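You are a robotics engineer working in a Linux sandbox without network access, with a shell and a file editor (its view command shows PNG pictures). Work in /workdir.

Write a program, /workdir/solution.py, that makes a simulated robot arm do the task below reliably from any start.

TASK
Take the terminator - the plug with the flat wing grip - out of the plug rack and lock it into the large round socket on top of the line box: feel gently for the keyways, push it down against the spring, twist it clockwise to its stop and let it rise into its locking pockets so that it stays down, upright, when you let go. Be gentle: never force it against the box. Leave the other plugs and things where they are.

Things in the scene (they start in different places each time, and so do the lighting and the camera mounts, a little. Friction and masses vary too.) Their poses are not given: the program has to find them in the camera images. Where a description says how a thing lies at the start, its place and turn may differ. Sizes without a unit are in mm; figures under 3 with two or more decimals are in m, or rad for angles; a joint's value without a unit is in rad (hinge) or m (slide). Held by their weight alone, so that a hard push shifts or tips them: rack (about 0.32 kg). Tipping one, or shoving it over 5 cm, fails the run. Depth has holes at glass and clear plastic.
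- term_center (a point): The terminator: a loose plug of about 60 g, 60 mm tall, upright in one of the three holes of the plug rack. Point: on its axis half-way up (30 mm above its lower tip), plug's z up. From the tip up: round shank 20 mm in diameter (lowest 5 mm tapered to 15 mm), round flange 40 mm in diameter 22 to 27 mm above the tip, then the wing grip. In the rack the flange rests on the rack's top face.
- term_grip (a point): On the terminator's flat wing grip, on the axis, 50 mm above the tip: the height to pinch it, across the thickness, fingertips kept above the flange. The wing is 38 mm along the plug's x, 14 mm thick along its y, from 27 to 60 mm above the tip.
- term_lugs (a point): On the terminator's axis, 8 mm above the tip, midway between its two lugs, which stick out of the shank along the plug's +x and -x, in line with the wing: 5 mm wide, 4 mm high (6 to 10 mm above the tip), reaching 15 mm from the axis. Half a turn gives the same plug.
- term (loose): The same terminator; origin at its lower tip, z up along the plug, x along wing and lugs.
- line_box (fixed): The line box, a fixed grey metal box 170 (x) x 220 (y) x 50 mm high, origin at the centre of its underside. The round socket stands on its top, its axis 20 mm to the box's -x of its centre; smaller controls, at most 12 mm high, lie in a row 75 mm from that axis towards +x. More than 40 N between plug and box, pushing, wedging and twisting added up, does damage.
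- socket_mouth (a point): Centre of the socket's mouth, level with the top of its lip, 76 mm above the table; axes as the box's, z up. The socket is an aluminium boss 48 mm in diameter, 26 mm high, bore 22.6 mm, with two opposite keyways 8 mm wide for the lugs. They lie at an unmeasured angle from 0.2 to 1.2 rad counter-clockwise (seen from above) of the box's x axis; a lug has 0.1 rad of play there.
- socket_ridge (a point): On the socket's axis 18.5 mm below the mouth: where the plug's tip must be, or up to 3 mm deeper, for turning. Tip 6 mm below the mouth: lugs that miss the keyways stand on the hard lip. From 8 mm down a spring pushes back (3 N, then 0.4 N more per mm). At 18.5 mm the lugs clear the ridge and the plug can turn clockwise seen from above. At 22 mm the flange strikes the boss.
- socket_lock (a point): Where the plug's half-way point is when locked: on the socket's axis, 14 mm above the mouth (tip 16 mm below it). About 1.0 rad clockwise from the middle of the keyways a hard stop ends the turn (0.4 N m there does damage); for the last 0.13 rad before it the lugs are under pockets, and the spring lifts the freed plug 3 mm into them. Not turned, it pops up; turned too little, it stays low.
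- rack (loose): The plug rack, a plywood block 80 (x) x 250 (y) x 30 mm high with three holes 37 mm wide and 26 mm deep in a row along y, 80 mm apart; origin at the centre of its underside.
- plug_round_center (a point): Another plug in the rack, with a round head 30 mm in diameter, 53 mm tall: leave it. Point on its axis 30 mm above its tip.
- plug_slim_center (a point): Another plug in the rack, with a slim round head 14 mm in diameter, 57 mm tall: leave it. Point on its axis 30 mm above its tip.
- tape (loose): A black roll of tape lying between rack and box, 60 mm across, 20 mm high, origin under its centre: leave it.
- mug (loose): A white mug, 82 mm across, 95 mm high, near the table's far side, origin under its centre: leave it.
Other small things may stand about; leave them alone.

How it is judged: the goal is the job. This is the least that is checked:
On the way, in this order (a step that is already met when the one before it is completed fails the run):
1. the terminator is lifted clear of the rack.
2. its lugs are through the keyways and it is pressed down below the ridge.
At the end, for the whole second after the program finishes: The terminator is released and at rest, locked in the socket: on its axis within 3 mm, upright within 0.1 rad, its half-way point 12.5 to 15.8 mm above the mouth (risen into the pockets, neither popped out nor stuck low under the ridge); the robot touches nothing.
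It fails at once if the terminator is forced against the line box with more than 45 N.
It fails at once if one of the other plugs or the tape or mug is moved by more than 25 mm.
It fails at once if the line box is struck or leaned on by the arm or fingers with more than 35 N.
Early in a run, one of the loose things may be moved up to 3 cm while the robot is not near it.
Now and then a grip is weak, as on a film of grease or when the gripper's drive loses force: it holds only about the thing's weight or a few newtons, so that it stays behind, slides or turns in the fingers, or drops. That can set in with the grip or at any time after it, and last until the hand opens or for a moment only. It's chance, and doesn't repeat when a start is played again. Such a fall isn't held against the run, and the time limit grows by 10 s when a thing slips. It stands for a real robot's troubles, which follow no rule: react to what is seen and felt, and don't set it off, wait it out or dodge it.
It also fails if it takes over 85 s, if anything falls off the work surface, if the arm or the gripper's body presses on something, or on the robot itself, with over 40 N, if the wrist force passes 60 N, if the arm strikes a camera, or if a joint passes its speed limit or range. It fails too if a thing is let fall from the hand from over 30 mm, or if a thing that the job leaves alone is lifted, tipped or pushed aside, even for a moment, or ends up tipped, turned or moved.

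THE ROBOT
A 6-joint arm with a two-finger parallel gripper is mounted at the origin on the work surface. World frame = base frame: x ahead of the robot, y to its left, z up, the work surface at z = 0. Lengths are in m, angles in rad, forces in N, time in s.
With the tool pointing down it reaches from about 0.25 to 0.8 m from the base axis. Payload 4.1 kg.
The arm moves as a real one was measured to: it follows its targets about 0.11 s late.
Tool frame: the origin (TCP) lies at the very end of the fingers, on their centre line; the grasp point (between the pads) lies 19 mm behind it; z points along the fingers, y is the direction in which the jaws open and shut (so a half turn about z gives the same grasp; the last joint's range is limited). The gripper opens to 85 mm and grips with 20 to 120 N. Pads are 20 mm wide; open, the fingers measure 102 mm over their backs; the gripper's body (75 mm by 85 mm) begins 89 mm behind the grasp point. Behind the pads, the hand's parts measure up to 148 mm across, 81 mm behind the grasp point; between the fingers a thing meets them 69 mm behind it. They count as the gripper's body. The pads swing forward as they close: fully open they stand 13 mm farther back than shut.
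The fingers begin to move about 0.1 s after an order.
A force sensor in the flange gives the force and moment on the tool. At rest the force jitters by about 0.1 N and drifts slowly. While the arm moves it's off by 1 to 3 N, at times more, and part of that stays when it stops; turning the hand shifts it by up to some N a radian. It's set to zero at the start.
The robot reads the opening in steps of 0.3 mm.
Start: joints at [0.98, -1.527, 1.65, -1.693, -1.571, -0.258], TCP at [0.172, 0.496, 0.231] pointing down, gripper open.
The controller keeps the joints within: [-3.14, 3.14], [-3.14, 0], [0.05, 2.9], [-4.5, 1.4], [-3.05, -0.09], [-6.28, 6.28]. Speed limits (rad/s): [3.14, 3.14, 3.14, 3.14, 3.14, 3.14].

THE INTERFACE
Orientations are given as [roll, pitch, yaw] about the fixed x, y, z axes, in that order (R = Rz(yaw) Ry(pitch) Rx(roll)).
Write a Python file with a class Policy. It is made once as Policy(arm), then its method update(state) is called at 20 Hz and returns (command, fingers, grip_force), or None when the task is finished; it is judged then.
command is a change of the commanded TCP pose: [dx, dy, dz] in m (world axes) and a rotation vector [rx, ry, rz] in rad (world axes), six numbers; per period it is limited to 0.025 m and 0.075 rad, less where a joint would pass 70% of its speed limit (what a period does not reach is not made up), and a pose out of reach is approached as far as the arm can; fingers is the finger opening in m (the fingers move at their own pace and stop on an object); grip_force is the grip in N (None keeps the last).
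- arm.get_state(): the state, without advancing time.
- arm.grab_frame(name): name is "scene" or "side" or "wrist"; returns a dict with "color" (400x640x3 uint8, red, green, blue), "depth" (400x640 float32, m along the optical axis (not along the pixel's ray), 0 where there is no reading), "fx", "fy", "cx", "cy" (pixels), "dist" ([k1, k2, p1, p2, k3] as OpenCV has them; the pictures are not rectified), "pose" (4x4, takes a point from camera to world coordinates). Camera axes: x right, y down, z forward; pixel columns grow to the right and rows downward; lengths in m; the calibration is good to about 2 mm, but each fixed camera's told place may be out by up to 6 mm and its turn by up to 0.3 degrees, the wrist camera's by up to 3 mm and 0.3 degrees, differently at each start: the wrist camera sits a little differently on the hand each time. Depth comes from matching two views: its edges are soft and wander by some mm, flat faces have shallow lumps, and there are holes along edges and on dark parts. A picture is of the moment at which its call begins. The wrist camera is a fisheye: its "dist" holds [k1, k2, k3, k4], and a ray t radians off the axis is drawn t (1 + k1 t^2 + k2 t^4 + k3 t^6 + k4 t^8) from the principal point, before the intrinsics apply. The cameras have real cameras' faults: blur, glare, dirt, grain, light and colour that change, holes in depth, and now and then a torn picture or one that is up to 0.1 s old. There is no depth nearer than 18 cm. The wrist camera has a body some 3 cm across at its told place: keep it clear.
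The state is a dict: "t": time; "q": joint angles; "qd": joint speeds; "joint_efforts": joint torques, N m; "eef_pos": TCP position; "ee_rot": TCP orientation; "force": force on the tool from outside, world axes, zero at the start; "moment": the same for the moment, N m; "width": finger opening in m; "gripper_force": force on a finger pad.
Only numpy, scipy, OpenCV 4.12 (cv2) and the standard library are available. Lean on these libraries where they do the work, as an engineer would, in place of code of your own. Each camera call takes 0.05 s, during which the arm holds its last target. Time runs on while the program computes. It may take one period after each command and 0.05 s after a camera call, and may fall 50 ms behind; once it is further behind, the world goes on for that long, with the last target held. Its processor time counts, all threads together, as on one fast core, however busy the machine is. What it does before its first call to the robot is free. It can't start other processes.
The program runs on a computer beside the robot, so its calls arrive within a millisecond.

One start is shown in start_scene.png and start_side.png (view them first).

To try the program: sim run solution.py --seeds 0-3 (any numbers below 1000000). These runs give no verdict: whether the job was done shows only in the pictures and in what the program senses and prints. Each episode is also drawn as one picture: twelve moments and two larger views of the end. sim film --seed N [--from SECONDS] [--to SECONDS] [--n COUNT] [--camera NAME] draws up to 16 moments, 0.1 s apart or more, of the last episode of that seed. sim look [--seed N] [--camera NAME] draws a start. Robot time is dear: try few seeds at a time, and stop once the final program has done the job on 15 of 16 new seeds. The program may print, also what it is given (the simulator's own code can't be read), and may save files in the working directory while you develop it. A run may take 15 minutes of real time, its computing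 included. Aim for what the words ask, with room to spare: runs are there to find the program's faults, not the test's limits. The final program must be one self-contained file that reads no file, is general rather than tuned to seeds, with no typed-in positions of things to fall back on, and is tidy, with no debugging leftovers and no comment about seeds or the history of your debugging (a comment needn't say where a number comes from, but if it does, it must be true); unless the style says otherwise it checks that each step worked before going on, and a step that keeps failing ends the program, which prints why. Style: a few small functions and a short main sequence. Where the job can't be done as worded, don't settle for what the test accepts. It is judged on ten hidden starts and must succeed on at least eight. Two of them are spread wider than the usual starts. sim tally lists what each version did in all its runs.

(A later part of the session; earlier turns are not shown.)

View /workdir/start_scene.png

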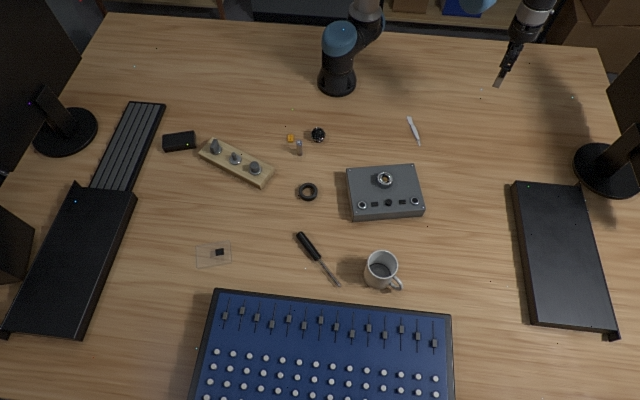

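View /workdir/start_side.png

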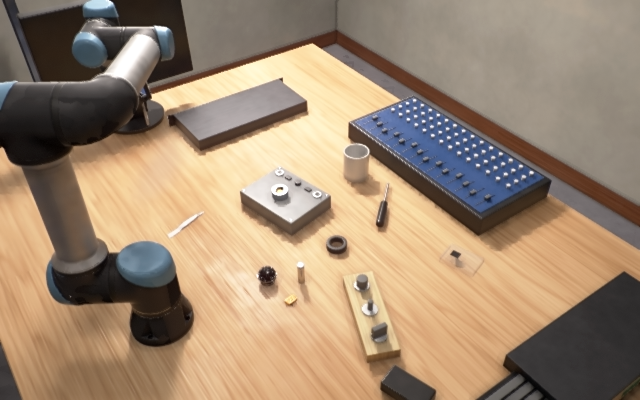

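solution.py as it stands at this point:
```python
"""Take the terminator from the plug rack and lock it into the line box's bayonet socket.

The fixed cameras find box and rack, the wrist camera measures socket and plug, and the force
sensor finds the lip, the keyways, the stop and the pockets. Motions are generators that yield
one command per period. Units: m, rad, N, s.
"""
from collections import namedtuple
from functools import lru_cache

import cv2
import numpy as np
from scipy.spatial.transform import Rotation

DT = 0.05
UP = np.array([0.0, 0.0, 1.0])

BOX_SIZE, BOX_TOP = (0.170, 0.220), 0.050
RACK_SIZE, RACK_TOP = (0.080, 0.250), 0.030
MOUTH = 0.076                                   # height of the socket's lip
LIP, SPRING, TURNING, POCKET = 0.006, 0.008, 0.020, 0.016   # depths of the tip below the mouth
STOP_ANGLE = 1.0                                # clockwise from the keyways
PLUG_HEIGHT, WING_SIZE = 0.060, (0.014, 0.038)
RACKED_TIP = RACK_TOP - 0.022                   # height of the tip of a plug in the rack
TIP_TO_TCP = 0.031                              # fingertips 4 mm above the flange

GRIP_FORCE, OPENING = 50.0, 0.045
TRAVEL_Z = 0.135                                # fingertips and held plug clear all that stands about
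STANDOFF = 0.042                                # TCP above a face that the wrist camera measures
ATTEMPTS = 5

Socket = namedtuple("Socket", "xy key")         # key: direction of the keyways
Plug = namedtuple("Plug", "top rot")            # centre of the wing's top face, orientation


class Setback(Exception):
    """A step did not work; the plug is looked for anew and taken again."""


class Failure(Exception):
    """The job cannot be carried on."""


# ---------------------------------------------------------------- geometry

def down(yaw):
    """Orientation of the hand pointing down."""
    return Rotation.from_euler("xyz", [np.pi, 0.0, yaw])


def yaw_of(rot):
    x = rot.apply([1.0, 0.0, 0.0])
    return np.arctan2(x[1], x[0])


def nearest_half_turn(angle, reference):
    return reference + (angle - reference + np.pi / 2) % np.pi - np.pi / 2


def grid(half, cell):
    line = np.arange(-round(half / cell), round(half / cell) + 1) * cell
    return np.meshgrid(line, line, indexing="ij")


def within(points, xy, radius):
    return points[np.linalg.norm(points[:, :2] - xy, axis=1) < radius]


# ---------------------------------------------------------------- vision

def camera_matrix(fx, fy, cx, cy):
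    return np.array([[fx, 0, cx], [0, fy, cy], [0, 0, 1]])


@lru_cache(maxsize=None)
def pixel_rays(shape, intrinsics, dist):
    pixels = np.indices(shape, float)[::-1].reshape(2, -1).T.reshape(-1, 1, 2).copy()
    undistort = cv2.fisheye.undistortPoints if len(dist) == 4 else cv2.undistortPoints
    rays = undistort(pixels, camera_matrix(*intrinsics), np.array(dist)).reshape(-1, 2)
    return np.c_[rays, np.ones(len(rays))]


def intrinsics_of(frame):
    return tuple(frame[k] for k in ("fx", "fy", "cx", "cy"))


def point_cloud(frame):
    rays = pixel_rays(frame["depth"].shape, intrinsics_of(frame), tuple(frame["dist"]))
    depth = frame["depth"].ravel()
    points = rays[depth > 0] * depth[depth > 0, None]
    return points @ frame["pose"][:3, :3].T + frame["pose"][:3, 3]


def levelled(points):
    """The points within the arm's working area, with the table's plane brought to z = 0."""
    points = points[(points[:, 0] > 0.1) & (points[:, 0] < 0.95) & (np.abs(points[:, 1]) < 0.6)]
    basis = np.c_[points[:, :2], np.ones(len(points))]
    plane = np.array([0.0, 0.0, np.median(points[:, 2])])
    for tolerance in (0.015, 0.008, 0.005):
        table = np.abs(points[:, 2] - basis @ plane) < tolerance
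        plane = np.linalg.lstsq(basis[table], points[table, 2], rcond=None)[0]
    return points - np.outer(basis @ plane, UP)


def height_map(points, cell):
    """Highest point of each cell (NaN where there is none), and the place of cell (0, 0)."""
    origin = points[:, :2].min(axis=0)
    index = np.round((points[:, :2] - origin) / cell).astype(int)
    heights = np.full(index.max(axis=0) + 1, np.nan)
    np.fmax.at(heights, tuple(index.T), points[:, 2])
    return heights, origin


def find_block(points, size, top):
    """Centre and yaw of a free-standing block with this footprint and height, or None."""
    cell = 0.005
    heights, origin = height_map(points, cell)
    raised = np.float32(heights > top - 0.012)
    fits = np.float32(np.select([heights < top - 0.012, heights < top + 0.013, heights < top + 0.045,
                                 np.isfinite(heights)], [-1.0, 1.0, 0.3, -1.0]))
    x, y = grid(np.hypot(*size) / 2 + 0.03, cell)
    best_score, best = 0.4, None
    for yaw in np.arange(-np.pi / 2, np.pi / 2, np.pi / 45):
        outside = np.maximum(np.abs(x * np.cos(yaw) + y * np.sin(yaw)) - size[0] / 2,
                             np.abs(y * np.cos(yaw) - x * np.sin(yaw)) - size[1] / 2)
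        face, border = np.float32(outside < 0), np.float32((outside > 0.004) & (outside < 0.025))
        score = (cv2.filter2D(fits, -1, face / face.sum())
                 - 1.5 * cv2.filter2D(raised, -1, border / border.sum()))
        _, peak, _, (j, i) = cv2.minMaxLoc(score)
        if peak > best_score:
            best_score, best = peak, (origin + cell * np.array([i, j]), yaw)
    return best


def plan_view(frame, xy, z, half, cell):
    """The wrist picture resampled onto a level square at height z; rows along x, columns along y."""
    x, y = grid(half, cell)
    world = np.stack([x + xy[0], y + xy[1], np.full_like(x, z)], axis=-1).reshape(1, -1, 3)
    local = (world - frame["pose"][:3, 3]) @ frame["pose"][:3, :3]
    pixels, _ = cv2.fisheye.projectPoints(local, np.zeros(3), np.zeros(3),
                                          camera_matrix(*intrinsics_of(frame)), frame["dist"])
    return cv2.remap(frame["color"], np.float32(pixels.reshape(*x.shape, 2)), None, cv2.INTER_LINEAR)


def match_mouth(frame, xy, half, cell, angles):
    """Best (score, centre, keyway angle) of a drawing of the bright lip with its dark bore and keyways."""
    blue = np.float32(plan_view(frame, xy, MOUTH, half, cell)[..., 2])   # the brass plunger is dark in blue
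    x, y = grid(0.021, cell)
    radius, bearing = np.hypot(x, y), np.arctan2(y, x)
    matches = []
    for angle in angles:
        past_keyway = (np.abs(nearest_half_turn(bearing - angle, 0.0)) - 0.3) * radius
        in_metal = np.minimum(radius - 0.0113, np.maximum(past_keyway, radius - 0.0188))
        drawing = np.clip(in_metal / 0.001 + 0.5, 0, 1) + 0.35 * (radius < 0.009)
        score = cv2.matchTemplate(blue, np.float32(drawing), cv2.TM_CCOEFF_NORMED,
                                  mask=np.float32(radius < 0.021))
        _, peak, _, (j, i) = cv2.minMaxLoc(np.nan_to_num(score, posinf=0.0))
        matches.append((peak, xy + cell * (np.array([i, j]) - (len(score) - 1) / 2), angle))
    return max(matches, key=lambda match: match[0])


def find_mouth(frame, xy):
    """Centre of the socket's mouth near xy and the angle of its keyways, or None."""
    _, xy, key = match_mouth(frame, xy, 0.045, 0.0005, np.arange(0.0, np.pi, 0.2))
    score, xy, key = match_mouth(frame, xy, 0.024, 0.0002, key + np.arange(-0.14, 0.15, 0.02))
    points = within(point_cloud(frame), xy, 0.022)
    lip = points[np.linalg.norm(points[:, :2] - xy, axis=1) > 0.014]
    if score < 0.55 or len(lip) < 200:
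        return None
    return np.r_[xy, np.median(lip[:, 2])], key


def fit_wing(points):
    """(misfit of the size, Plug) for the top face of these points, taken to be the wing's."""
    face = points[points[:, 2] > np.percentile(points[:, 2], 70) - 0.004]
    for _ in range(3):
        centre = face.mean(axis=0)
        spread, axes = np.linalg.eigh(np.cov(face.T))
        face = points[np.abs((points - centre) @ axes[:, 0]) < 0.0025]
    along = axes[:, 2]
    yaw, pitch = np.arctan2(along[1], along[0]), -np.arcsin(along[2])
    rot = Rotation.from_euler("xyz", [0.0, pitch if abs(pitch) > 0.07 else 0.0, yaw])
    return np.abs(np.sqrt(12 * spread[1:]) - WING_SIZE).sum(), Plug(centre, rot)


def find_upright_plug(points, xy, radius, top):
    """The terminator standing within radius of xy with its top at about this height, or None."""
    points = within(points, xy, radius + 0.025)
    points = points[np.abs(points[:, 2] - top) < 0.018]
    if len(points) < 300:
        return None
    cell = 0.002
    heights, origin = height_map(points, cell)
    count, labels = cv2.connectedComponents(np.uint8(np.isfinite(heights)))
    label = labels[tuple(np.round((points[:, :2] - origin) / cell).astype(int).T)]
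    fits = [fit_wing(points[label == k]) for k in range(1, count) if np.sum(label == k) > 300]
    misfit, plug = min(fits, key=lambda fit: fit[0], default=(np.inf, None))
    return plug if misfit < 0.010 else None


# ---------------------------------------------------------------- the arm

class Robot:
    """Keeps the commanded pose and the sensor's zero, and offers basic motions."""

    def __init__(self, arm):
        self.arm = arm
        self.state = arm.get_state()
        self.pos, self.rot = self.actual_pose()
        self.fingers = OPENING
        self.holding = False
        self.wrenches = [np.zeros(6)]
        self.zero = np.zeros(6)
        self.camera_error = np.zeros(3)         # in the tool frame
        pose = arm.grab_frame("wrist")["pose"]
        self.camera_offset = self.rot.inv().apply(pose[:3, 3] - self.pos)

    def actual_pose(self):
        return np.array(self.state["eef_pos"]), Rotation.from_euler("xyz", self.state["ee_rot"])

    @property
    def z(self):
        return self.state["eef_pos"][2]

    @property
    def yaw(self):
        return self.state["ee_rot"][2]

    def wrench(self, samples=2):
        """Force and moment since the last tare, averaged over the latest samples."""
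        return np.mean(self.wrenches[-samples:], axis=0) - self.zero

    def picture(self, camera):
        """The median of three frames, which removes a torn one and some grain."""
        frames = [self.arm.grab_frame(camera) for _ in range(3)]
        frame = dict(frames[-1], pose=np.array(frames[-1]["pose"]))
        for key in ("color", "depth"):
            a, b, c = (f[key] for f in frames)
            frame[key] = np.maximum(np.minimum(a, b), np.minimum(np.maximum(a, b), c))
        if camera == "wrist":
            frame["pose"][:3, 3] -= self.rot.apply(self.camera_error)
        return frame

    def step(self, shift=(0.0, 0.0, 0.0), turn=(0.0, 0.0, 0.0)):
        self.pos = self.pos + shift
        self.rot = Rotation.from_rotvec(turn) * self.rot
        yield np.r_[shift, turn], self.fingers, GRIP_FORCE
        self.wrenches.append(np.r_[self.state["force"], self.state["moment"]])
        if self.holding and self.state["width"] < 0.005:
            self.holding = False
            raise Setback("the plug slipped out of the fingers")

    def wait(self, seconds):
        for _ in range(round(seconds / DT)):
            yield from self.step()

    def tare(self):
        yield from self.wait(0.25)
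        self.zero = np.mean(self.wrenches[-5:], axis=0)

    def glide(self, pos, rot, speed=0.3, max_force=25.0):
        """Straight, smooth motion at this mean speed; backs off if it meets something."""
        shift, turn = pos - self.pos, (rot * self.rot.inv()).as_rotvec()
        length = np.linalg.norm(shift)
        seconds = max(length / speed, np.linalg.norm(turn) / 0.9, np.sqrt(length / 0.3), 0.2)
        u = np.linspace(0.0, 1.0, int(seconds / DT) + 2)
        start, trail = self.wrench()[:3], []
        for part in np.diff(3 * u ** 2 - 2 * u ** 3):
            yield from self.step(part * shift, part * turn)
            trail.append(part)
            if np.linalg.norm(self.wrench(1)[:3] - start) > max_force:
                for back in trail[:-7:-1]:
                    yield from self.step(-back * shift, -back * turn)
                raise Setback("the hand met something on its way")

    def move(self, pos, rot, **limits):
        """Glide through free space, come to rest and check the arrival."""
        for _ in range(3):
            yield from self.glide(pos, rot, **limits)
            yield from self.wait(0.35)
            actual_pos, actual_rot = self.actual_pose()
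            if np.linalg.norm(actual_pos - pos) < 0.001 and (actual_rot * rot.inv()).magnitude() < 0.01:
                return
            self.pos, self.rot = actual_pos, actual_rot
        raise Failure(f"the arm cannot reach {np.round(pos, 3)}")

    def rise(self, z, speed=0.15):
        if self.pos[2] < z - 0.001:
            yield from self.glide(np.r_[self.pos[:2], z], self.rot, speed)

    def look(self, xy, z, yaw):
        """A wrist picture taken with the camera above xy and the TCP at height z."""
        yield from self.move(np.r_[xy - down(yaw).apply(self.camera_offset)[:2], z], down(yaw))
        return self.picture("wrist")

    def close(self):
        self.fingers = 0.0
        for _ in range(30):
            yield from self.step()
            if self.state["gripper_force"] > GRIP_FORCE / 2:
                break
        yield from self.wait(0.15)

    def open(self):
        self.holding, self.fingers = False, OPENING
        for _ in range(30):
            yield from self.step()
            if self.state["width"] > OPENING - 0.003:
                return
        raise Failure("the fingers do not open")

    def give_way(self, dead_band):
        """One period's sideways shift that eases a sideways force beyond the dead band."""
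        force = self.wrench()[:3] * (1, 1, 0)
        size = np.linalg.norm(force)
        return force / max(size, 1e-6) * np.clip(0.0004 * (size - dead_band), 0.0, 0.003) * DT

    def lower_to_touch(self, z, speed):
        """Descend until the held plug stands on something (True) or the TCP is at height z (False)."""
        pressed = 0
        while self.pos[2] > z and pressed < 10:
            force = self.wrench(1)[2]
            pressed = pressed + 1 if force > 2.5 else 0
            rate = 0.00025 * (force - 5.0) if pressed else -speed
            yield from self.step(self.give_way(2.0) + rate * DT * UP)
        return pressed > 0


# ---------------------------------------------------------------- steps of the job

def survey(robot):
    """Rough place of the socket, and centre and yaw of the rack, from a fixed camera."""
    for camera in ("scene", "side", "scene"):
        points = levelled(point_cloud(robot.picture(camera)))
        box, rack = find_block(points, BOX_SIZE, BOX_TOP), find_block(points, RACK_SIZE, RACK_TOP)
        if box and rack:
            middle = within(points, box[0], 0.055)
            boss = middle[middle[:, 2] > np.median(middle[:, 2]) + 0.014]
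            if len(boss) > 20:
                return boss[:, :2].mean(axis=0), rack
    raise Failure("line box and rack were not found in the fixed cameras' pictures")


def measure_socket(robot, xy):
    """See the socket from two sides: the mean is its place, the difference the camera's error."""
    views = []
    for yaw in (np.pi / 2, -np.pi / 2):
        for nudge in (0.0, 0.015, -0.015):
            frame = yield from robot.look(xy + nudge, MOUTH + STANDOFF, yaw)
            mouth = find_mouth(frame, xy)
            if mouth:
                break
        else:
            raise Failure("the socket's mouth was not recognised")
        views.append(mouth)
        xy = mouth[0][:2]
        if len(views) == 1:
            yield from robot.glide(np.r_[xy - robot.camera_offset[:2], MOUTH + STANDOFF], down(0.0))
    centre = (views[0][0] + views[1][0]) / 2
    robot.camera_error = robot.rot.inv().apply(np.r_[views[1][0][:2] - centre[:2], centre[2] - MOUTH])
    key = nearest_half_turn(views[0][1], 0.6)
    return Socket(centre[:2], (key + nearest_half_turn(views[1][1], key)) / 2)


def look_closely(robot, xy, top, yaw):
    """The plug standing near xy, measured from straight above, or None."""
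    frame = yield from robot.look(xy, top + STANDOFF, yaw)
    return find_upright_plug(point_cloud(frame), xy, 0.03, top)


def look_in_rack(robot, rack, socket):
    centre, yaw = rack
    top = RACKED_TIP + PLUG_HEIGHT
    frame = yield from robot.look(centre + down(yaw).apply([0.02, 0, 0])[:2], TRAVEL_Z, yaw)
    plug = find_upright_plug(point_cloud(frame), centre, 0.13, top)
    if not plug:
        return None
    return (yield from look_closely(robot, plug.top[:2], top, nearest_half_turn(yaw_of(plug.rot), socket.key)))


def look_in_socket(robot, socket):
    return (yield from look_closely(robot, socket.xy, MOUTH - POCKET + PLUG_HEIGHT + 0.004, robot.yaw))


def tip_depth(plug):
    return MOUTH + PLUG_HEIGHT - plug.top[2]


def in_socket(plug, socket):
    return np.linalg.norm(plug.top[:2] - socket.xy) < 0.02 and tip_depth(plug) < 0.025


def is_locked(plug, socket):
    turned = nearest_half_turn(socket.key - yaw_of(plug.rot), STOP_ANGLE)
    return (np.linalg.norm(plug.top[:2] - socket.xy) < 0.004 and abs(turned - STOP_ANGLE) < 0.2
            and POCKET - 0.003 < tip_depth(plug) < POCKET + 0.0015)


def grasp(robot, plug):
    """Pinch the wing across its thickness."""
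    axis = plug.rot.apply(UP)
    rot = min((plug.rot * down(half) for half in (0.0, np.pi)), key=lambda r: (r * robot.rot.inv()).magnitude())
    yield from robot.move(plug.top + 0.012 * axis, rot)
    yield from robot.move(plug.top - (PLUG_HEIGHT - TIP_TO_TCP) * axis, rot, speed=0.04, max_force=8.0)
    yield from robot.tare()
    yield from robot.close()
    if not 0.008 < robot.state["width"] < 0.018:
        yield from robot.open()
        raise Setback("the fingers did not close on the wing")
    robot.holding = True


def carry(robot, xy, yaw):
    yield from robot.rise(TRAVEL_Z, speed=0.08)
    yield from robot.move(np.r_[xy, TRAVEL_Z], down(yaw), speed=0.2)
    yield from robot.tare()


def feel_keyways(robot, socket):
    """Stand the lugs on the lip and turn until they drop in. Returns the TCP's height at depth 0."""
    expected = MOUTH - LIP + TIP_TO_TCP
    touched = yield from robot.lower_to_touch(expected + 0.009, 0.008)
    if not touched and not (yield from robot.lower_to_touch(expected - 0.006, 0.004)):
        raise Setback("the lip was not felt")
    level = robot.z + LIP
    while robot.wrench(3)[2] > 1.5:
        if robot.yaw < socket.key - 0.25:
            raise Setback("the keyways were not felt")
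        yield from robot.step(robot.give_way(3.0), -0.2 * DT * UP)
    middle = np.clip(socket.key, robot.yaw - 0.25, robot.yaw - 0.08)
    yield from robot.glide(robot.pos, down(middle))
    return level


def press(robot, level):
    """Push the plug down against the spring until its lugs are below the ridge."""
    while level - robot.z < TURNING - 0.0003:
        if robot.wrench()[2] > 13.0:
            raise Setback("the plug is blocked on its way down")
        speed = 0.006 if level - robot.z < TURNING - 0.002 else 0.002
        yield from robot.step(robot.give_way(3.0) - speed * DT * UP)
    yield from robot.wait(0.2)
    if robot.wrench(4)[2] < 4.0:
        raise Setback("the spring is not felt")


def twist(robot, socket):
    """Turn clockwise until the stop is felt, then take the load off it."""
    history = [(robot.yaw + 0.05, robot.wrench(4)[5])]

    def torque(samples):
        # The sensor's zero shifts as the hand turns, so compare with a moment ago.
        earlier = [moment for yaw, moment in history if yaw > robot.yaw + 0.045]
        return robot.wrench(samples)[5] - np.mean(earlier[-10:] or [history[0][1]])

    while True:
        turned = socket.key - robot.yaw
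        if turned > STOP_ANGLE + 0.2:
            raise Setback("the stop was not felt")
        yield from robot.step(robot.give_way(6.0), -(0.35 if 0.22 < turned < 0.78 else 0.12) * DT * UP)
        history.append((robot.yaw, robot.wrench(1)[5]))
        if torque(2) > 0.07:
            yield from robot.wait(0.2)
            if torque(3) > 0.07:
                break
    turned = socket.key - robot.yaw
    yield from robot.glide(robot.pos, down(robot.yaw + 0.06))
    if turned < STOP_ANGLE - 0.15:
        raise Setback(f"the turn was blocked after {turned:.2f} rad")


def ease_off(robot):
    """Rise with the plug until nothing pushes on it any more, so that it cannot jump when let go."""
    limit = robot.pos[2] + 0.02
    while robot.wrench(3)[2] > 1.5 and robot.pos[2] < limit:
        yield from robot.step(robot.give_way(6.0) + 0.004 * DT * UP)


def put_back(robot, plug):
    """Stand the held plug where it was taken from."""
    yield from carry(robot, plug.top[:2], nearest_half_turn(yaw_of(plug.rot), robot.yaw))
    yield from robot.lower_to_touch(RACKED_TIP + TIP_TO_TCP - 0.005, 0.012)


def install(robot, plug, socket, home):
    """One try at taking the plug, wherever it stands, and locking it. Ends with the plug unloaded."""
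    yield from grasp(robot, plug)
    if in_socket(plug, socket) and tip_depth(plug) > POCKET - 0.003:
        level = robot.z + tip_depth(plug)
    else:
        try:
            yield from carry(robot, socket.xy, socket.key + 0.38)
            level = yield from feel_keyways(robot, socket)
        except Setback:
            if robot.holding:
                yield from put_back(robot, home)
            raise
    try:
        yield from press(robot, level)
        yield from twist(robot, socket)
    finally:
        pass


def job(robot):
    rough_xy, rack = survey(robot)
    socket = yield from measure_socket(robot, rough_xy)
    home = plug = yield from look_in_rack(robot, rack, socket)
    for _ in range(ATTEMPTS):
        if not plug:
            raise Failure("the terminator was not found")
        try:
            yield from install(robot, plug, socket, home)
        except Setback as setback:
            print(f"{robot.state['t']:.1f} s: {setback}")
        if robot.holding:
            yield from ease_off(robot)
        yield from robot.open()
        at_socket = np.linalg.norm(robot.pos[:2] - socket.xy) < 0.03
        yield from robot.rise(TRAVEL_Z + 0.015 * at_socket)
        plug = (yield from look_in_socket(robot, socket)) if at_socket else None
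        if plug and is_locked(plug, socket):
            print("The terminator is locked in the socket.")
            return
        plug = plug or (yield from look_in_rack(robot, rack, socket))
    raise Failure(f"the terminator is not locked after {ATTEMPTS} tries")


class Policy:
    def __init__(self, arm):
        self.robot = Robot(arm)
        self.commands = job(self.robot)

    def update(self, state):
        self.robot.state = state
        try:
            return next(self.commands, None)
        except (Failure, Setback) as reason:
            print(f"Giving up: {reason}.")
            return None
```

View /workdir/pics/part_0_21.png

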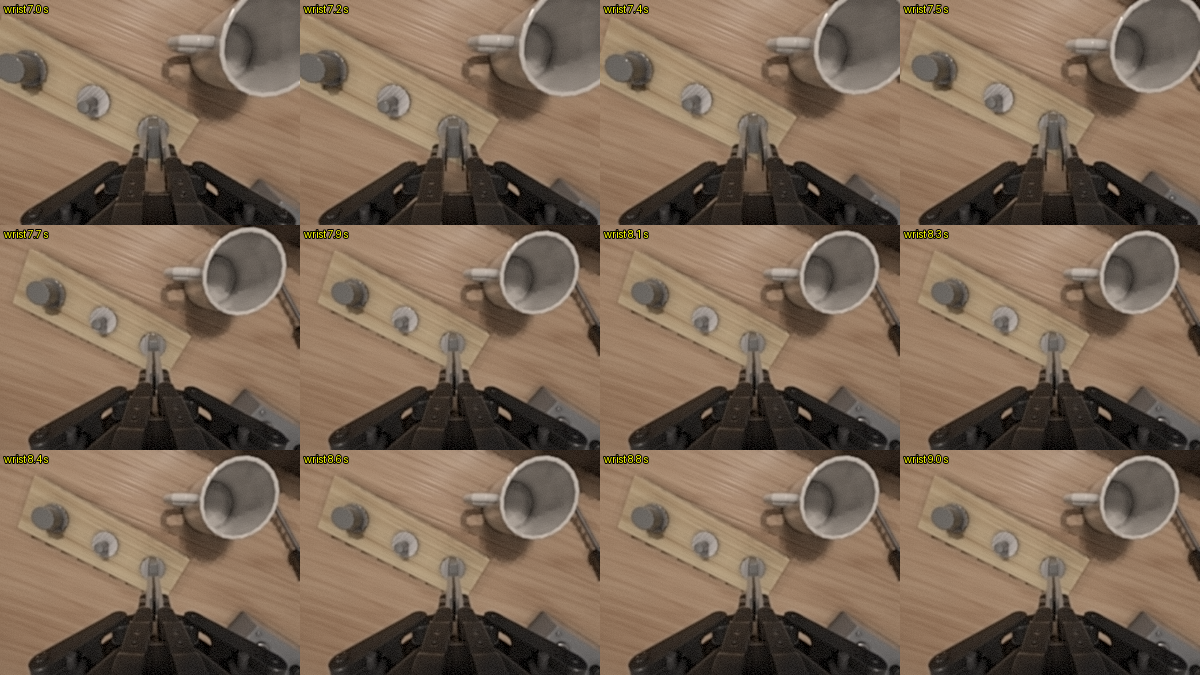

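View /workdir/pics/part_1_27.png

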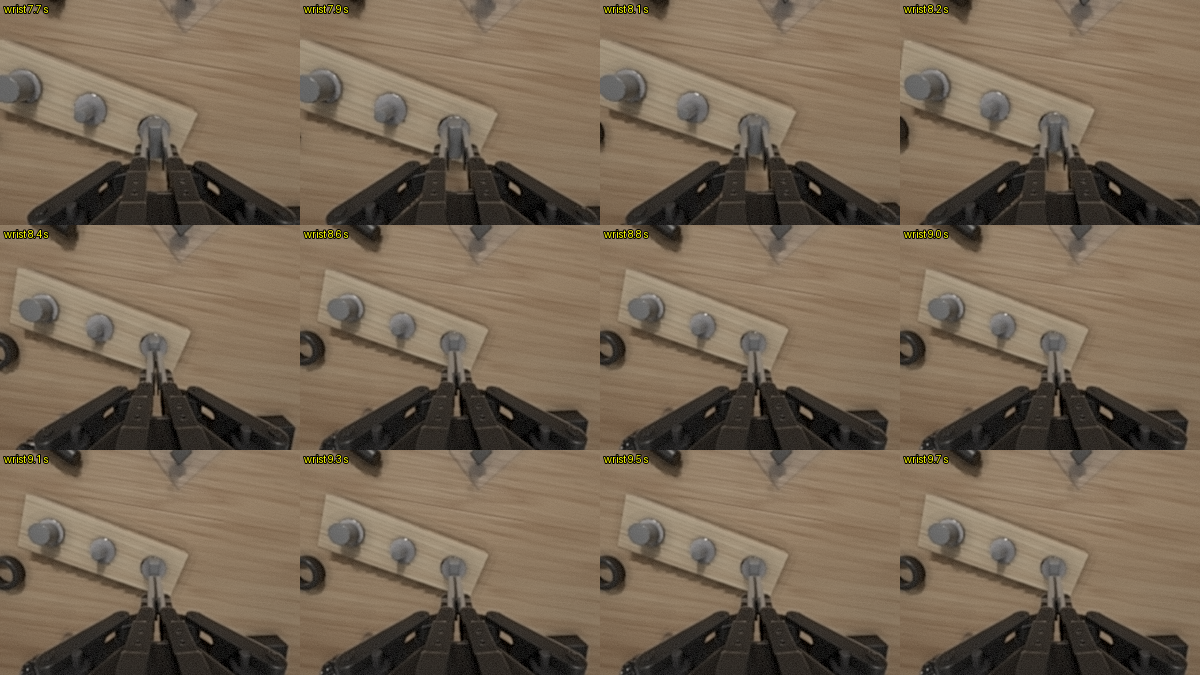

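```bash
cd /workdir; cat > edit1.py <<'E'
s=open('v1_solution.py').read()
def rep(a,b):
    global s
    assert s.count(a)==1,a
    s=s.replace(a,b)
def between(a,b,new):
    global s
    i=s.index(a); j=s.index(b,i); s=s[:i]+new+s[j:]
rep("from scipy.spatial.transform","from scipy.optimize import least_squares\nfrom scipy.spatial.transform")
rep("GRIP_FORCE, OPENING = 50.0, 0.045\n","LYING_PITCH = np.arctan2(0.013, 0.033)          # tip raised, on the flange's rim and the wing's end\n\nGRIP_FORCE = 50.0\nOPENING, WIDE_OPENING = 0.034, 0.048            # for the wing's thickness and for its width\n")
rep("""fingertips 4 mm above the flange

""","""fingertips 4 mm above the flange
""")
rep("""orientation


class Setback""","""orientation
Table = namedtuple("Table", "points socket_xy rack_xy rack_yaw")   # as the fixed cameras see it


class Setback""")
rep('''def down(yaw):
    """Orientation of the hand pointing down."""
    return Rotation.from_euler("xyz", [np.pi, 0.0, yaw])
''','''def down(yaw, pitch=0.0):
    """Orientation of the hand pointing down, or leaning by pitch towards its camera's side."""
    return Rotation.from_euler("xyz", [np.pi, pitch, yaw])


def lying(yaw):
    """Orientation of a plug lying with its wing flat, the wing's end towards yaw, its y side up."""
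    return Rotation.from_euler("xz", [np.pi / 2 + LYING_PITCH, yaw + np.pi / 2])
''')
rep('''# ---------------------------------------------------------------- vision
''','''def box_distance(points, low, high):
    """Signed distance from a box with these corners; in (radius, z) coordinates, from a cylinder."""
    excess = np.maximum(np.subtract(low, points), np.subtract(points, high))
    return np.linalg.norm(np.maximum(excess, 0), axis=-1) + np.minimum(excess.max(axis=-1), 0)


def plug_distance(points, plug):
    """Signed distance from the terminator: shank, flange, lugs and wing."""
    local = plug.rot.inv().apply(points - plug.top) + PLUG_HEIGHT * UP
    polar = np.c_[np.linalg.norm(local[:, :2], axis=1), local[:, 2]]
    return np.min([box_distance(polar, (-1, 0.001), (0.010, 0.024)),
                   box_distance(polar, (-1, 0.022), (0.020, 0.027)),
                   box_distance(local, (-0.015, -0.0025, 0.006), (0.015, 0.0025, 0.010)),
                   box_distance(local, (-0.019, -0.007, 0.025), (0.019, 0.007, 0.060))], axis=0)


def hand_clearance(points, pos, rot):
    """Room between the points and the wide-open hand at this pose; negative if there is none."""
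    wrist = pos - 0.34 * rot.apply(UP)
    if not 0.33 < np.linalg.norm(wrist[:2]) < 0.82:
        return -np.inf
    local = rot.inv().apply(points - pos)
    local[:, 1] = np.abs(local[:, 1])
    return min(box_distance(local, low, high).min() for low, high in [
        ((-0.010, 0.019, -0.045), (0.010, WIDE_OPENING / 2 + 0.008, -0.003)),   # fingers
        ((-0.020, -1.000, -0.110), (0.020, 0.070, -0.045)),                     # their links
        ((-0.042, -1.000, -0.360), (0.042, 0.047, -0.100)),                     # body and wrist
        ((0.000, -1.000, -0.215), (0.100, 0.025, -0.165))])                     # camera


# ---------------------------------------------------------------- vision
''')
between('def plan_view','def fit_wing','''def plan_view(frame, image, xy, half, cell):
    """A wrist image resampled onto a square at the lip's height; rows along x, columns along y."""
    x, y = grid(half, cell)
    world = np.stack([x + xy[0], y + xy[1], np.full_like(x, MOUTH)], axis=-1).reshape(1, -1, 3)
    local = (world - frame["pose"][:3, 3]) @ frame["pose"][:3, :3]
    pixels, _ = cv2.fisheye.projectPoints(local, np.zeros(3), np.zeros(3),
                                          camera_matrix(*intrinsics_of(frame)), frame["dist"])
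    return cv2.remap(np.float32(image), np.float32(pixels.reshape(*x.shape, 2)), None, cv2.INTER_LINEAR)


def match_mouth(view, xy, cell, angles):
    """Best (score, centre, keyway angle) of a drawing of the bright lip with its dark bore and keyways."""
    x, y = grid(0.021, cell)
    radius, bearing = np.hypot(x, y), np.arctan2(y, x)
    matches = []
    for angle in angles:
        past_keyway = (np.abs(nearest_half_turn(bearing - angle, 0.0)) - 0.3) * radius
        in_metal = np.minimum(radius - 0.0113, np.maximum(past_keyway, radius - 0.0188))
        drawing = np.clip(in_metal / 0.001 + 0.5, 0, 1) + 0.35 * (radius < 0.009)
        score = cv2.matchTemplate(view, np.float32(drawing), cv2.TM_CCOEFF_NORMED,
                                  mask=np.float32(radius < 0.021))
        _, peak, _, (j, i) = cv2.minMaxLoc(np.where(np.abs(score) <= 1, score, 0))
        matches.append((peak, xy + cell * (np.array([i, j]) - (len(score) - 1) / 2), angle))
    return max(matches, key=lambda match: match[0])


def find_mouth(frame, xy):
    """Centre of the socket's mouth near xy and the angle of its keyways, or None."""
    points = point_cloud(frame)
    at_lip_height = np.zeros(frame["depth"].shape)
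    at_lip_height[frame["depth"] > 0] = np.clip((points[:, 2] - MOUTH) / 0.010 + 1.3, 0, 1)
    _, xy, key = match_mouth(plan_view(frame, at_lip_height, xy, 0.045, 0.0005), xy, 0.0005,
                             np.arange(0.0, np.pi, 0.2))
    lip = within(points, xy, 0.022)
    lip = lip[np.linalg.norm(lip[:, :2] - xy, axis=1) > 0.014]
    # Colour is sharper (the brass plunger is dark in blue); depth serves where glare washes it out.
    for image, least in ((frame["color"][..., 2], 0.7), (at_lip_height, 0.55)):
        score, centre, angle = match_mouth(plan_view(frame, image, xy, 0.024, 0.0002), xy, 0.0002,
                                           key + np.arange(-0.2, 0.21, 0.02))
        if score > least and len(lip) > 200:
            return np.r_[centre, np.median(lip[:, 2])], angle
    return None


''')
rep('''# ---------------------------------------------------------------- the arm
''','''def match_lying_plug(points):
    """The lying pose in which the plug's relief best matches the points' height map."""
    cell = 0.002
    heights, origin = height_map(points, cell)
    seen, heights = np.float32(np.isfinite(heights)), np.float32(np.nan_to_num(heights))
    solid = np.mgrid[-20:21, -20:21, -60:1].reshape(3, -1).T * 0.001
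    solid = solid[np.abs(plug_distance(solid, Plug(np.zeros(3), Rotation.identity()))) < 0.0006]
    matches = []
    for yaw in np.arange(-np.pi, np.pi, np.pi / 18):
        relief, corner = height_map(lying(yaw).apply(solid), cell)
        mask = np.float32(cv2.erode(np.uint8(np.isfinite(relief)), np.ones((3, 3)), borderValue=0))
        relief = np.float32(np.nan_to_num(relief)) * mask
        count, sum_h, sum_hh, sum_r, sum_rr, sum_hr = (
            cv2.matchTemplate(image, kernel, cv2.TM_CCORR) for image, kernel in
            [(seen, mask), (heights, mask), (heights ** 2, mask), (seen, relief), (seen, relief ** 2), (heights, relief)])
        lift = (sum_h - sum_r) / np.maximum(count, 1)
        variance = (sum_hh - 2 * sum_hr + sum_rr) / np.maximum(count, 1) - lift ** 2
        least, _, (j, i), _ = cv2.minMaxLoc(np.where(count > 0.65 * mask.sum(), variance, 1.0))
        matches.append((least, Plug(np.r_[origin + cell * np.array([i, j]) - corner, lift[i, j]], lying(yaw))))
    return min(matches, key=lambda match: match[0])[1]


def find_lying_plug(points, xy, radius):
    """The terminator lying on its side within radius of xy, or None."""
    points = within(points, xy, radius)
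    points = points[points[:, 2] < 0.12]
    plug = match_lying_plug(points)
    points = within(points, plug.top[:2], 0.075)
    points = points[points[:, 2] > plug.top[2] - 0.002]

    def shifted(change):
        return Plug(plug.top + change[:3], Rotation.from_rotvec(change[3:] / PLUG_HEIGHT) * plug.rot)

    for reach in (0.005, 0.003):
        near = points[np.abs(plug_distance(points, plug)) < reach]
        if len(near) < 800:
            return None
        plug = shifted(least_squares(lambda change: plug_distance(near[::4], shifted(change)), np.zeros(6),
                                     loss="soft_l1", f_scale=0.001, x_scale=0.001, max_nfev=20).x)
    distance = np.abs(plug_distance(points, plug))
    FIT.append((np.mean(distance[distance < 0.005] < 0.0012),np.sum(distance<.0012)))
    return plug if np.mean(distance[distance < 0.005] < 0.0012) > 0.75 else None

FIT=[]
# ---------------------------------------------------------------- the arm
''')
between('    def glide','    def move','''    def glide(self, pos, rot, speed=0.3, max_force=25.0):
        """Straight, smooth motion at this mean speed; backs off if it meets something."""
        # Going by Euler angles keeps the yaw within half a turn, and so the last joint in its range.
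        first, last = ((r * down(0.0)).as_euler("xyz") for r in (self.rot, rot))
        length = np.linalg.norm(pos - self.pos)
        seconds = max(length / speed, np.linalg.norm(last - first) / 0.9, np.sqrt(length / 0.3), 0.2)
        u = np.linspace(0.0, 1.0, int(seconds / DT) + 2)[:, None]
        u = 3 * u ** 2 - 2 * u ** 3
        places = self.pos + u * (pos - self.pos)
        turns = Rotation.from_euler("xyz", first + u * (last - first)) * down(0.0)
        start = self.wrench()[:3]
        for k in range(1, len(u)):
            yield from self.step_to(places[k], turns[k])
            if np.linalg.norm(self.wrench(1)[:3] - start) > max_force:
                for back in range(k - 1, max(k - 8, -1), -1):
                    yield from self.step_to(places[back], turns[back])
                raise Setback("the hand met something on its way")

''')
rep('''    def wait(self''','''    def step_to(self, pos, rot):
        yield from self.step(pos - self.pos, (rot * self.rot.inv()).as_rotvec())

    def wait(self''')
between('    def close(self)','    def give_way','''    def close_on(self, width):
        """Grip a thing of this width."""
        self.fingers = 0.0
        for _ in range(30):
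            yield from self.step()
            if self.state["gripper_force"] > GRIP_FORCE / 2:
                break
        yield from self.wait(0.15)
        if not width - 0.007 < self.state["width"] < width + 0.004:
            raise Setback("the fingers did not close on the wing")
        self.holding = True

    def open(self, opening=OPENING):
        self.holding, self.fingers = False, max(opening, self.fingers)
        for _ in range(30):
            yield from self.step()
            if self.state["width"] > opening - 0.003:
                return
        raise Failure("the fingers do not open")

    def check_grip(self):
        """For use while the plug stands on something, where it can be let go and taken anew."""
        if self.state["gripper_force"] < GRIP_FORCE / 3:
            raise WeakGrip("the grip has gone weak")

''')
rep('''class Failure(''','''class WeakGrip(Setback):
    """The fingers have lost their force, so the plug must not be lifted."""


class Failure(''')
rep("        self.holding = False\n        self.wrenches","        self.holding = False\n        self.wrenches")
rep('''    def open(self, opening=OPENING):
        self.holding, self.fingers = False, max(opening, self.fingers)
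''','''    def open(self, opening):
        self.holding, self.fingers = False, opening
''')
between('def survey','def measure_socket','''def survey(robot):
    """Rough places of the socket and the rack, from a fixed camera."""
    for camera in ("scene", "side", "scene"):
        points = levelled(point_cloud(robot.picture(camera)))
        box, rack = find_block(points, BOX_SIZE, BOX_TOP), find_block(points, RACK_SIZE, RACK_TOP)
        if box and rack:
            middle = within(points, box[0], 0.055)
            boss = middle[middle[:, 2] > np.median(middle[:, 2]) + 0.014]
            if len(boss) > 20:
                return Table(points[points[:, 2] < 0.15], boss[:, :2].mean(axis=0), *rack)
    raise Failure("line box and rack were not found in the fixed cameras' pictures")


''')
rep('''        if len(views) == 1:
            yield from robot.glide(np.r_[xy - robot.camera_offset[:2], MOUTH + STANDOFF], down(0.0))
''','')
between('def look_in_rack','class Policy','''def look_in_rack(robot, table, socket):
    top = RACKED_TIP + PLUG_HEIGHT
    frame = yield from robot.look(table.rack_xy + (0.02, 0.0), TRAVEL_Z, table.rack_yaw)
    plug = find_upright_plug(point_cloud(frame), table.rack_xy, 0.13, top + 0.003)
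    if not plug:
        return None
    return (yield from look_closely(robot, plug.top[:2], top, nearest_half_turn(yaw_of(plug.rot), socket.key)))


def look_in_socket(robot, socket):
    """The plug standing in the socket, or None. Its lean follows from its tip being in the bore."""
    plug = yield from look_closely(robot, socket.xy, MOUTH - LIP + PLUG_HEIGHT - 0.006, robot.yaw)
    if not plug:
        return None
    axis = np.r_[plug.top[:2] - socket.xy, PLUG_HEIGHT]
    lean = Rotation.align_vectors([axis], [UP])[0]
    upright = Rotation.from_euler("z", yaw_of(plug.rot))
    return Plug(plug.top, lean * upright if lean.magnitude() > 0.045 else upright)


def tip_depth(plug):
    return MOUTH + PLUG_HEIGHT - plug.top[2]


def is_engaged(plug, socket):
    """Whether the plug stands on the socket's axis with its lugs in or past the keyways."""
    return np.linalg.norm(plug.top[:2] - socket.xy) < 0.0027 and tip_depth(plug) > (LIP + SPRING) / 2


def is_locked(plug, socket):
    turned = nearest_half_turn(socket.key - yaw_of(plug.rot), STOP_ANGLE)
    return (is_engaged(plug, socket) and abs(turned - STOP_ANGLE) < 0.2
            and POCKET - 0.002 < tip_depth(plug) < POCKET + 0.001)


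def grasp(robot, plug):
    """Pinch the wing of the standing plug across its thickness."""
    axis = plug.rot.apply(UP)
    rot = min((plug.rot * down(half) for half in (0.0, np.pi)), key=lambda r: (r * robot.rot.inv()).magnitude())
    yield from robot.move(plug.top + 0.012 * axis, rot)
    yield from robot.move(plug.top - (PLUG_HEIGHT - TIP_TO_TCP) * axis, rot, speed=0.04, max_force=8.0)
    yield from robot.tare()
    yield from robot.close_on(WING_SIZE[0])


def carry(robot, xy, yaw):
    yield from robot.rise(TRAVEL_Z, speed=0.08)
    yield from robot.move(np.r_[xy, TRAVEL_Z], down(yaw), speed=0.2)
    yield from robot.tare()


def feel_keyways(robot, socket):
    """Stand the lugs on the lip and turn until they drop in. Returns the TCP's height at depth 0."""
    expected = MOUTH - LIP + TIP_TO_TCP
    touched = yield from robot.lower_to_touch(expected + 0.009, 0.008)
    touched = touched or (yield from robot.lower_to_touch(expected - 0.006, 0.004))
    robot.check_grip()
    if not touched:
        raise Setback("the lip was not felt")
    level = robot.z + LIP
    while robot.wrench(3)[2] > 1.5:
        if robot.yaw < socket.key - 0.25:
            raise Setback("the keyways were not felt")
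        yield from robot.step(robot.give_way(3.0), -0.2 * DT * UP)
        robot.check_grip()
    middle = np.clip(socket.key, robot.yaw - 0.25, robot.yaw - 0.08)
    yield from robot.glide(robot.pos, down(middle))
    return level


def engage(robot, socket, hole_xy):
    """Bring the held plug into the keyways; failing that, stand it back in its hole in the rack."""
    yield from carry(robot, socket.xy, socket.key + 0.38)
    try:
        return (yield from feel_keyways(robot, socket))
    except Setback as setback:
        if robot.holding and not isinstance(setback, WeakGrip):
            yield from carry(robot, hole_xy, robot.yaw)
            yield from robot.lower_to_touch(RACKED_TIP + TIP_TO_TCP - 0.005, 0.012)
        raise


def press(robot, level):
    """Push the plug down against the spring until its lugs are below the ridge."""
    while level - robot.z < TURNING - 0.0003:
        if robot.wrench()[2] > 13.0:
            raise Setback("the plug is blocked on its way down")
        speed = 0.006 if level - robot.z < TURNING - 0.002 else 0.002
        yield from robot.step(robot.give_way(3.0) - speed * DT * UP)
        robot.check_grip()
    yield from robot.wait(0.2)
    if robot.wrench(4)[2] < 4.0:
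        raise Setback("the spring is not felt")


def twist(robot, socket):
    """Turn clockwise until the stop is felt, then take the load off it."""
    history = [(np.inf, robot.wrench(4)[5])]

    def torque(samples):
        # The sensor's zero shifts as the hand turns, so compare with a little earlier in the turn.
        earlier = [moment for yaw, moment in history if yaw > robot.yaw + 0.045]
        return robot.wrench(samples)[5] - np.mean(earlier[-10:])

    while True:
        turned = socket.key - robot.yaw
        if turned > STOP_ANGLE + 0.2:
            raise Setback("the stop was not felt")
        yield from robot.step(robot.give_way(6.0), -(0.35 if 0.22 < turned < 0.78 else 0.1) * DT * UP)
        robot.check_grip()
        history.append((robot.yaw, robot.wrench(1)[5]))
        if torque(2) > 0.07:
            yield from robot.wait(0.2)
            if torque(3) > 0.07:
                break
    turned = socket.key - robot.yaw
    yield from robot.glide(robot.pos, down(robot.yaw + 0.06))
    if turned < STOP_ANGLE - 0.15:
        raise Setback(f"the turn was blocked after {turned:.2f} rad")


def ease_off(robot, speed):
    """Rise with the plug until nothing pushes on it any more, so that it cannot jump when let go."""
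    limit = robot.pos[2] + 0.02
    while robot.wrench()[2] > 2.0 and robot.pos[2] < limit:
        yield from robot.step(robot.give_way(6.0) + speed * DT * UP)


def install(robot, plug, socket, hole_xy):
    """One try at taking the standing plug and locking it; the hand ends open and above it."""
    try:
        yield from grasp(robot, plug)
        if is_engaged(plug, socket):
            level = robot.z + tip_depth(plug)
        else:
            level = yield from engage(robot, socket, hole_xy)
        yield from press(robot, level)
        yield from twist(robot, socket)
        yield from ease_off(robot, 0.002)
    except Setback as setback:
        print(f"At {robot.state['t']:.1f} s {setback}.")
        if robot.holding:
            robot.holding = False
            yield from ease_off(robot, 0.004)
    yield from robot.open(OPENING)
    yield from robot.rise(max(TRAVEL_Z, min(robot.pos[2] + 0.06, 0.16)))


# ---------------------------------------------------------------- recovering a dropped plug

def look_for_fallen(robot, xy):
    """The plug lying near xy (or None), and the points of everything else seen from above it."""
    for offset in ((0.02, 0.0), (-0.10, 0.0), (0.14, 0.0)):
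        frame = yield from robot.look(xy + offset, 0.18, 0.0)
        plug = find_lying_plug(point_cloud(frame), xy, 0.3)
        if plug:
            middle = (plug.top - plug.rot.apply(UP) * PLUG_HEIGHT / 2)[:2]
            points = point_cloud((yield from robot.look(middle + (0.01, 0.0), TRAVEL_Z, 0.0)))
            plug = find_lying_plug(points, middle, 0.08)
        if plug:
            return plug, points[plug_distance(points, plug) > 0.004]
    return None, None


def plan_standing_up(plug, near, table, hole_xy):
    """Hand poses that take the lying plug across the wing's width and then stand it in the rack.

    The hand leans one way to take the plug and the other way to set it down.
    """
    far = table.points[table.points[:, 2] > 0.015]
    around_plug = np.vstack([near[near[:, 2] > plug.top[2] - 0.002][::3],
                             far[np.linalg.norm(far[:, :2] - plug.top[:2], axis=1) > 0.09]])
    around_hole = far[np.linalg.norm(far[:, :2] - hole_xy, axis=1) > 0.05]
    around_plug, around_hole = within(around_plug, plug.top[:2], 0.35), within(around_hole, hole_xy, 0.35)
    stands = [Rotation.from_euler("z", yaw) for yaw in np.arange(0, 2 * np.pi, np.pi / 8)]
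    hole_top = np.r_[hole_xy, RACKED_TIP + PLUG_HEIGHT]
    best_room, best = 0.0, None
    for slant, side, hold in product((0.95, 1.1, 1.25), (1, -1), (0.020, 0.015, 0.010)):
        tcp = np.array([0.0, -0.003, -hold])            # in the plug's axes, from the wing's top
        hand = down(side * np.pi / 2, side * slant)
        take = (plug.top + plug.rot.apply(tcp), plug.rot * hand)
        room = min(hand_clearance(around_plug, *take), 0.005) - abs(hold - 0.020) / 20
        if room <= best_room or take[0][2] < plug.top[2] + 0.001:
            continue
        places = [(hole_top + stand.apply(tcp), stand * hand) for stand in stands]
        places = [pose for pose in places if hand_clearance(around_hole, *pose) > 0.008]
        if places:
            best_room, best = room, (take, min(places, key=lambda pose: abs(yaw_of(pose[1]))))
    return best


def stand_up(robot, take, place):
    """Pick the lying plug up, turn it upright and leave it in the rack."""
    high = 0.16
    yield from robot.open(WIDE_OPENING)
    yield from robot.rise(high)
    try:
        start = take[0] - 0.035 * take[1].apply(UP)
        yield from robot.move(np.r_[start[:2], high], take[1])
        yield from robot.move(start, take[1], speed=0.12, max_force=10.0)
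        yield from robot.move(*take, speed=0.03, max_force=8.0)
        yield from robot.close_on(WING_SIZE[1])
        yield from robot.rise(high, speed=0.1)
        yield from robot.move(np.r_[place[0][:2], high], place[1], speed=0.2)
        yield from robot.move(place[0] + 0.030 * UP, place[1], speed=0.1, max_force=10.0)
        yield from robot.tare()
        yield from robot.lower_to_touch(place[0][2] - 0.003, 0.008)
    except Setback as setback:
        print(f"At {robot.state['t']:.1f} s {setback}.")
    yield from robot.open(WIDE_OPENING + 0.006)
    yield from robot.rise(high)
    robot.fingers = OPENING


def find_plug(robot, table, socket, hole_xy):
    """The plug standing in socket or rack; one that has fallen is first stood in the rack."""
    for _ in range(3):
        last_held = robot.pos[:2]
        if np.linalg.norm(last_held - socket.xy) < 0.04:
            if plug := (yield from look_in_socket(robot, socket)):
                return plug
        elif np.linalg.norm(last_held - hole_xy) < 0.04:
            if plug := (yield from look_in_rack(robot, table, socket)):
                return plug
        plug, surroundings = yield from look_for_fallen(robot, last_held)
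        if not plug:
            plug = yield from look_in_rack(robot, table, socket)
            if plug := plug or (yield from look_in_socket(robot, socket)):
                return plug
            raise Failure("the terminator is lost: it is not in the rack, in the socket or lying nearby")
        poses = plan_standing_up(plug, surroundings, table, hole_xy)
        if not poses:
            raise Failure("the terminator has fallen where the hand has no room to take it")
        yield from stand_up(robot, *poses)
    raise Failure("the fallen terminator could not be stood up")


# ---------------------------------------------------------------- main sequence

def job(robot):
    table = survey(robot)
    socket = yield from measure_socket(robot, table.socket_xy)
    plug = yield from look_in_rack(robot, table, socket)
    plug = plug or (yield from look_in_rack(robot, survey(robot), socket))
    if not plug:
        raise Failure("the terminator was not found in the rack")
    hole_xy = plug.top[:2]
    for _ in range(ATTEMPTS):
        yield from install(robot, plug, socket, hole_xy)
        plug = yield from find_plug(robot, table, socket, hole_xy)
        if is_locked(plug, socket):
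            print("The terminator is locked in the socket.")
            return
    raise Failure(f"the terminator is not locked after {ATTEMPTS} tries")


''')
rep("from functools import lru_cache\n","from functools import lru_cache\nfrom itertools import product\n")
open('solution.py','w').write(s)
E
python3 edit1.py; cat > t1.py <<'E'
from solution import *
import solution as S,pickle,glob,time
np.set_printoptions(precision=3,suppress=True)
mm=S.match_mouth
def m2(*a):
    r=mm(*a);print('   %.2f'%r[0],r[1]*1e3,'%.2f'%r[2],end='');return (0,)+r[1:]
S.match_mouth=m2
for fn in sorted(glob.glob('d/s1_*')):
    o=pickle.load(open(fn,'rb'));so=o['box'][1]+down(o['box'][2]).apply([-.02,0,0])[:2]
    for n,st,fs in o['v'][:3:2]: find_mouth(fs[0],so);print()
for fn in('d/drop_0.5458.pk','d/drop_0.5850.pk'):
    o=pickle.load(open(fn,'rb'));find_mouth(o['f'],o['xy']);print()
for fn in sorted(glob.glob('d/drop_*')):
    o=pickle.load(open(fn,'rb'));P=point_cloud(o['f']);t=time.time();FIT.clear()
    p=find_lying_plug(P,o['p'],.3);print(fn,FIT,time.time()-t)
    if p:
        print(p.top,p.rot.as_euler('xyz'));t=time.time()
        T=Table(o['scene'][o['scene'][:,2]<.15],o['xy'],*o['rack'])
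        r=plan_standing_up(p,P[plug_distance(P,p)>.004],T,o['home'][:2])
        print(r and [(a,(b*down(0)).as_euler('xyz')) for a,b in r],time.time()-t)
print('negatives')
for fn in sorted(glob.glob('d/r_*')):
    o=pickle.load(open(fn,'rb'))
    for c,t,f in o['pics']:
        if c=='wrist':
            FIT.clear();p=find_lying_plug(point_cloud(f),f['pose'][:2,3],.3);print(bool(p),np.array(FIT),end=' ')
E
python3 t1.py
```

```text
   0.84 [554.804 173.473] 0.40   0.88 [555.004 173.273] 0.32   0.85 [554.804 173.273] 0.30
   0.83 [553.304 176.473] 0.40   0.85 [552.904 176.873] 0.32   0.85 [553.104 176.473] 0.32
   0.85 [493.594 299.838] 0.80   0.86 [493.594 299.838] 0.84   0.85 [493.594 299.838] 0.84
   0.86 [489.594 298.838] 0.80   0.81 [489.594 298.838] 0.86   0.86 [489.794 299.038] 0.80
   0.85 [ 451.804 -100.027] 0.80   0.87 [ 451.804 -100.027] 0.70   0.87 [451.804 -99.827] 0.68
   0.85 [450.804 -97.527] 0.80   0.88 [450.604 -97.527] 0.72   0.86 [450.804 -97.727] 0.68
   0.79 [ 444.61  -260.409] 0.40   0.90 [ 444.41  -260.209] 0.30   0.80 [ 444.81  -260.209] 0.32
   0.78 [ 441.61  -256.409] 0.40   0.91 [ 441.01  -256.409] 0.30   0.81 [ 441.41  -256.609] 0.32
   0.78 [569.679 201.186] 0.80   0.66 [569.679 202.986] 0.72   0.79 [569.879 201.186] 0.80
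   0.74 [ 586.782 -210.157] 0.60   0.88 [ 586.382 -211.357] 0.62   0.74 [ 586.782 -210.357] 0.60
d/drop_0.4568.pk [(np.float64(0.3488210818307906), np.int64(503))] 0.17500615119934082
d/drop_0.5156.pk [(np.float64(0.8496062992125984), np.int64(2158))] 0.16395211219787598
[0.615 0.013 0.006] [1.94  0.001 1.09 ]
[(array([0.597, 0.022, 0.01 ]), array([ 0.001, -0.69 ,  2.66 ])), (array([0.501, 0.169, 0.048]), array([-0.   ,  1.25 , -0.393]))] 0.057622671127319336
d/drop_0.5208.pk [(np.float64(0.8815359477124183), np.int64(2158))] 0.1614363193511963
[0.442 0.169 0.007] [1.941 0.012 0.868]
[(array([0.427, 0.182, 0.011]), array([-0.016,  0.691, -0.713])), (array([0.528, 0.319, 0.048]), array([ 0.  , -1.25,  0.  ]))] 0.05712604522705078
d/drop_0.5458.pk [(np.float64(0.9337349397590361), np.int64(3410))] 0.16576361656188965
[0.531 0.189 0.056] [ 1.937 -0.008 -3.088]
None 0.0448460578918457
d/drop_0.5680.pk [] 0.15544390678405762
d/drop_0.5850.pk [(np.float64(0.9103210400636774), np.int64(3431))] 0.15993809700012207
[ 0.523 -0.171  0.058] [ 1.928 -0.02  -1.617]
[(array([ 0.543, -0.172,  0.062]), array([-0.03 , -0.828, -0.024])), (array([0.586, 0.2  , 0.048]), array([-0.   ,  1.1  ,  1.963]))] 0.04931902885437012
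negatives
False [[   0.56 2111.  ]] False [[   0.332 1212.   ]] False [[  0.334 813.   ]] False [[  0.292 687.   ]] False [[   0.539 2217.   ]] False [[  0.314 508.   ]] False [[  0.288 516.   ]] False [[  0.321 728.   ]] False [[  0.301 493.   ]] False [[  0.308 561.   ]] False [[  0.264 624.   ]] False [[  0.308 714.   ]] False [] False [[  0.322 797.   ]] False [[  0.329 417.   ]] False [[   0.507 1999.   ]] False [[   0.374 1363.   ]] False [[  0.314 675.   ]] False [[  0.314 700.   ]] False [[  0.327 714.   ]] False [[  0.336 743.   ]] False [[   0.561 2226.   ]] False [[  0.349 844.   ]] False [[   0.484 2076.   ]] False [[  0.301 493.   ]] False [[   0.479 1226.   ]] False [[  0.49 650.  ]] False [[  0.299 722.   ]] False [[   0.639 1040.   ]] False [[  0.328 765.   ]] False [[  0.398 677.   ]] False [[  0.286 630.   ]]
```

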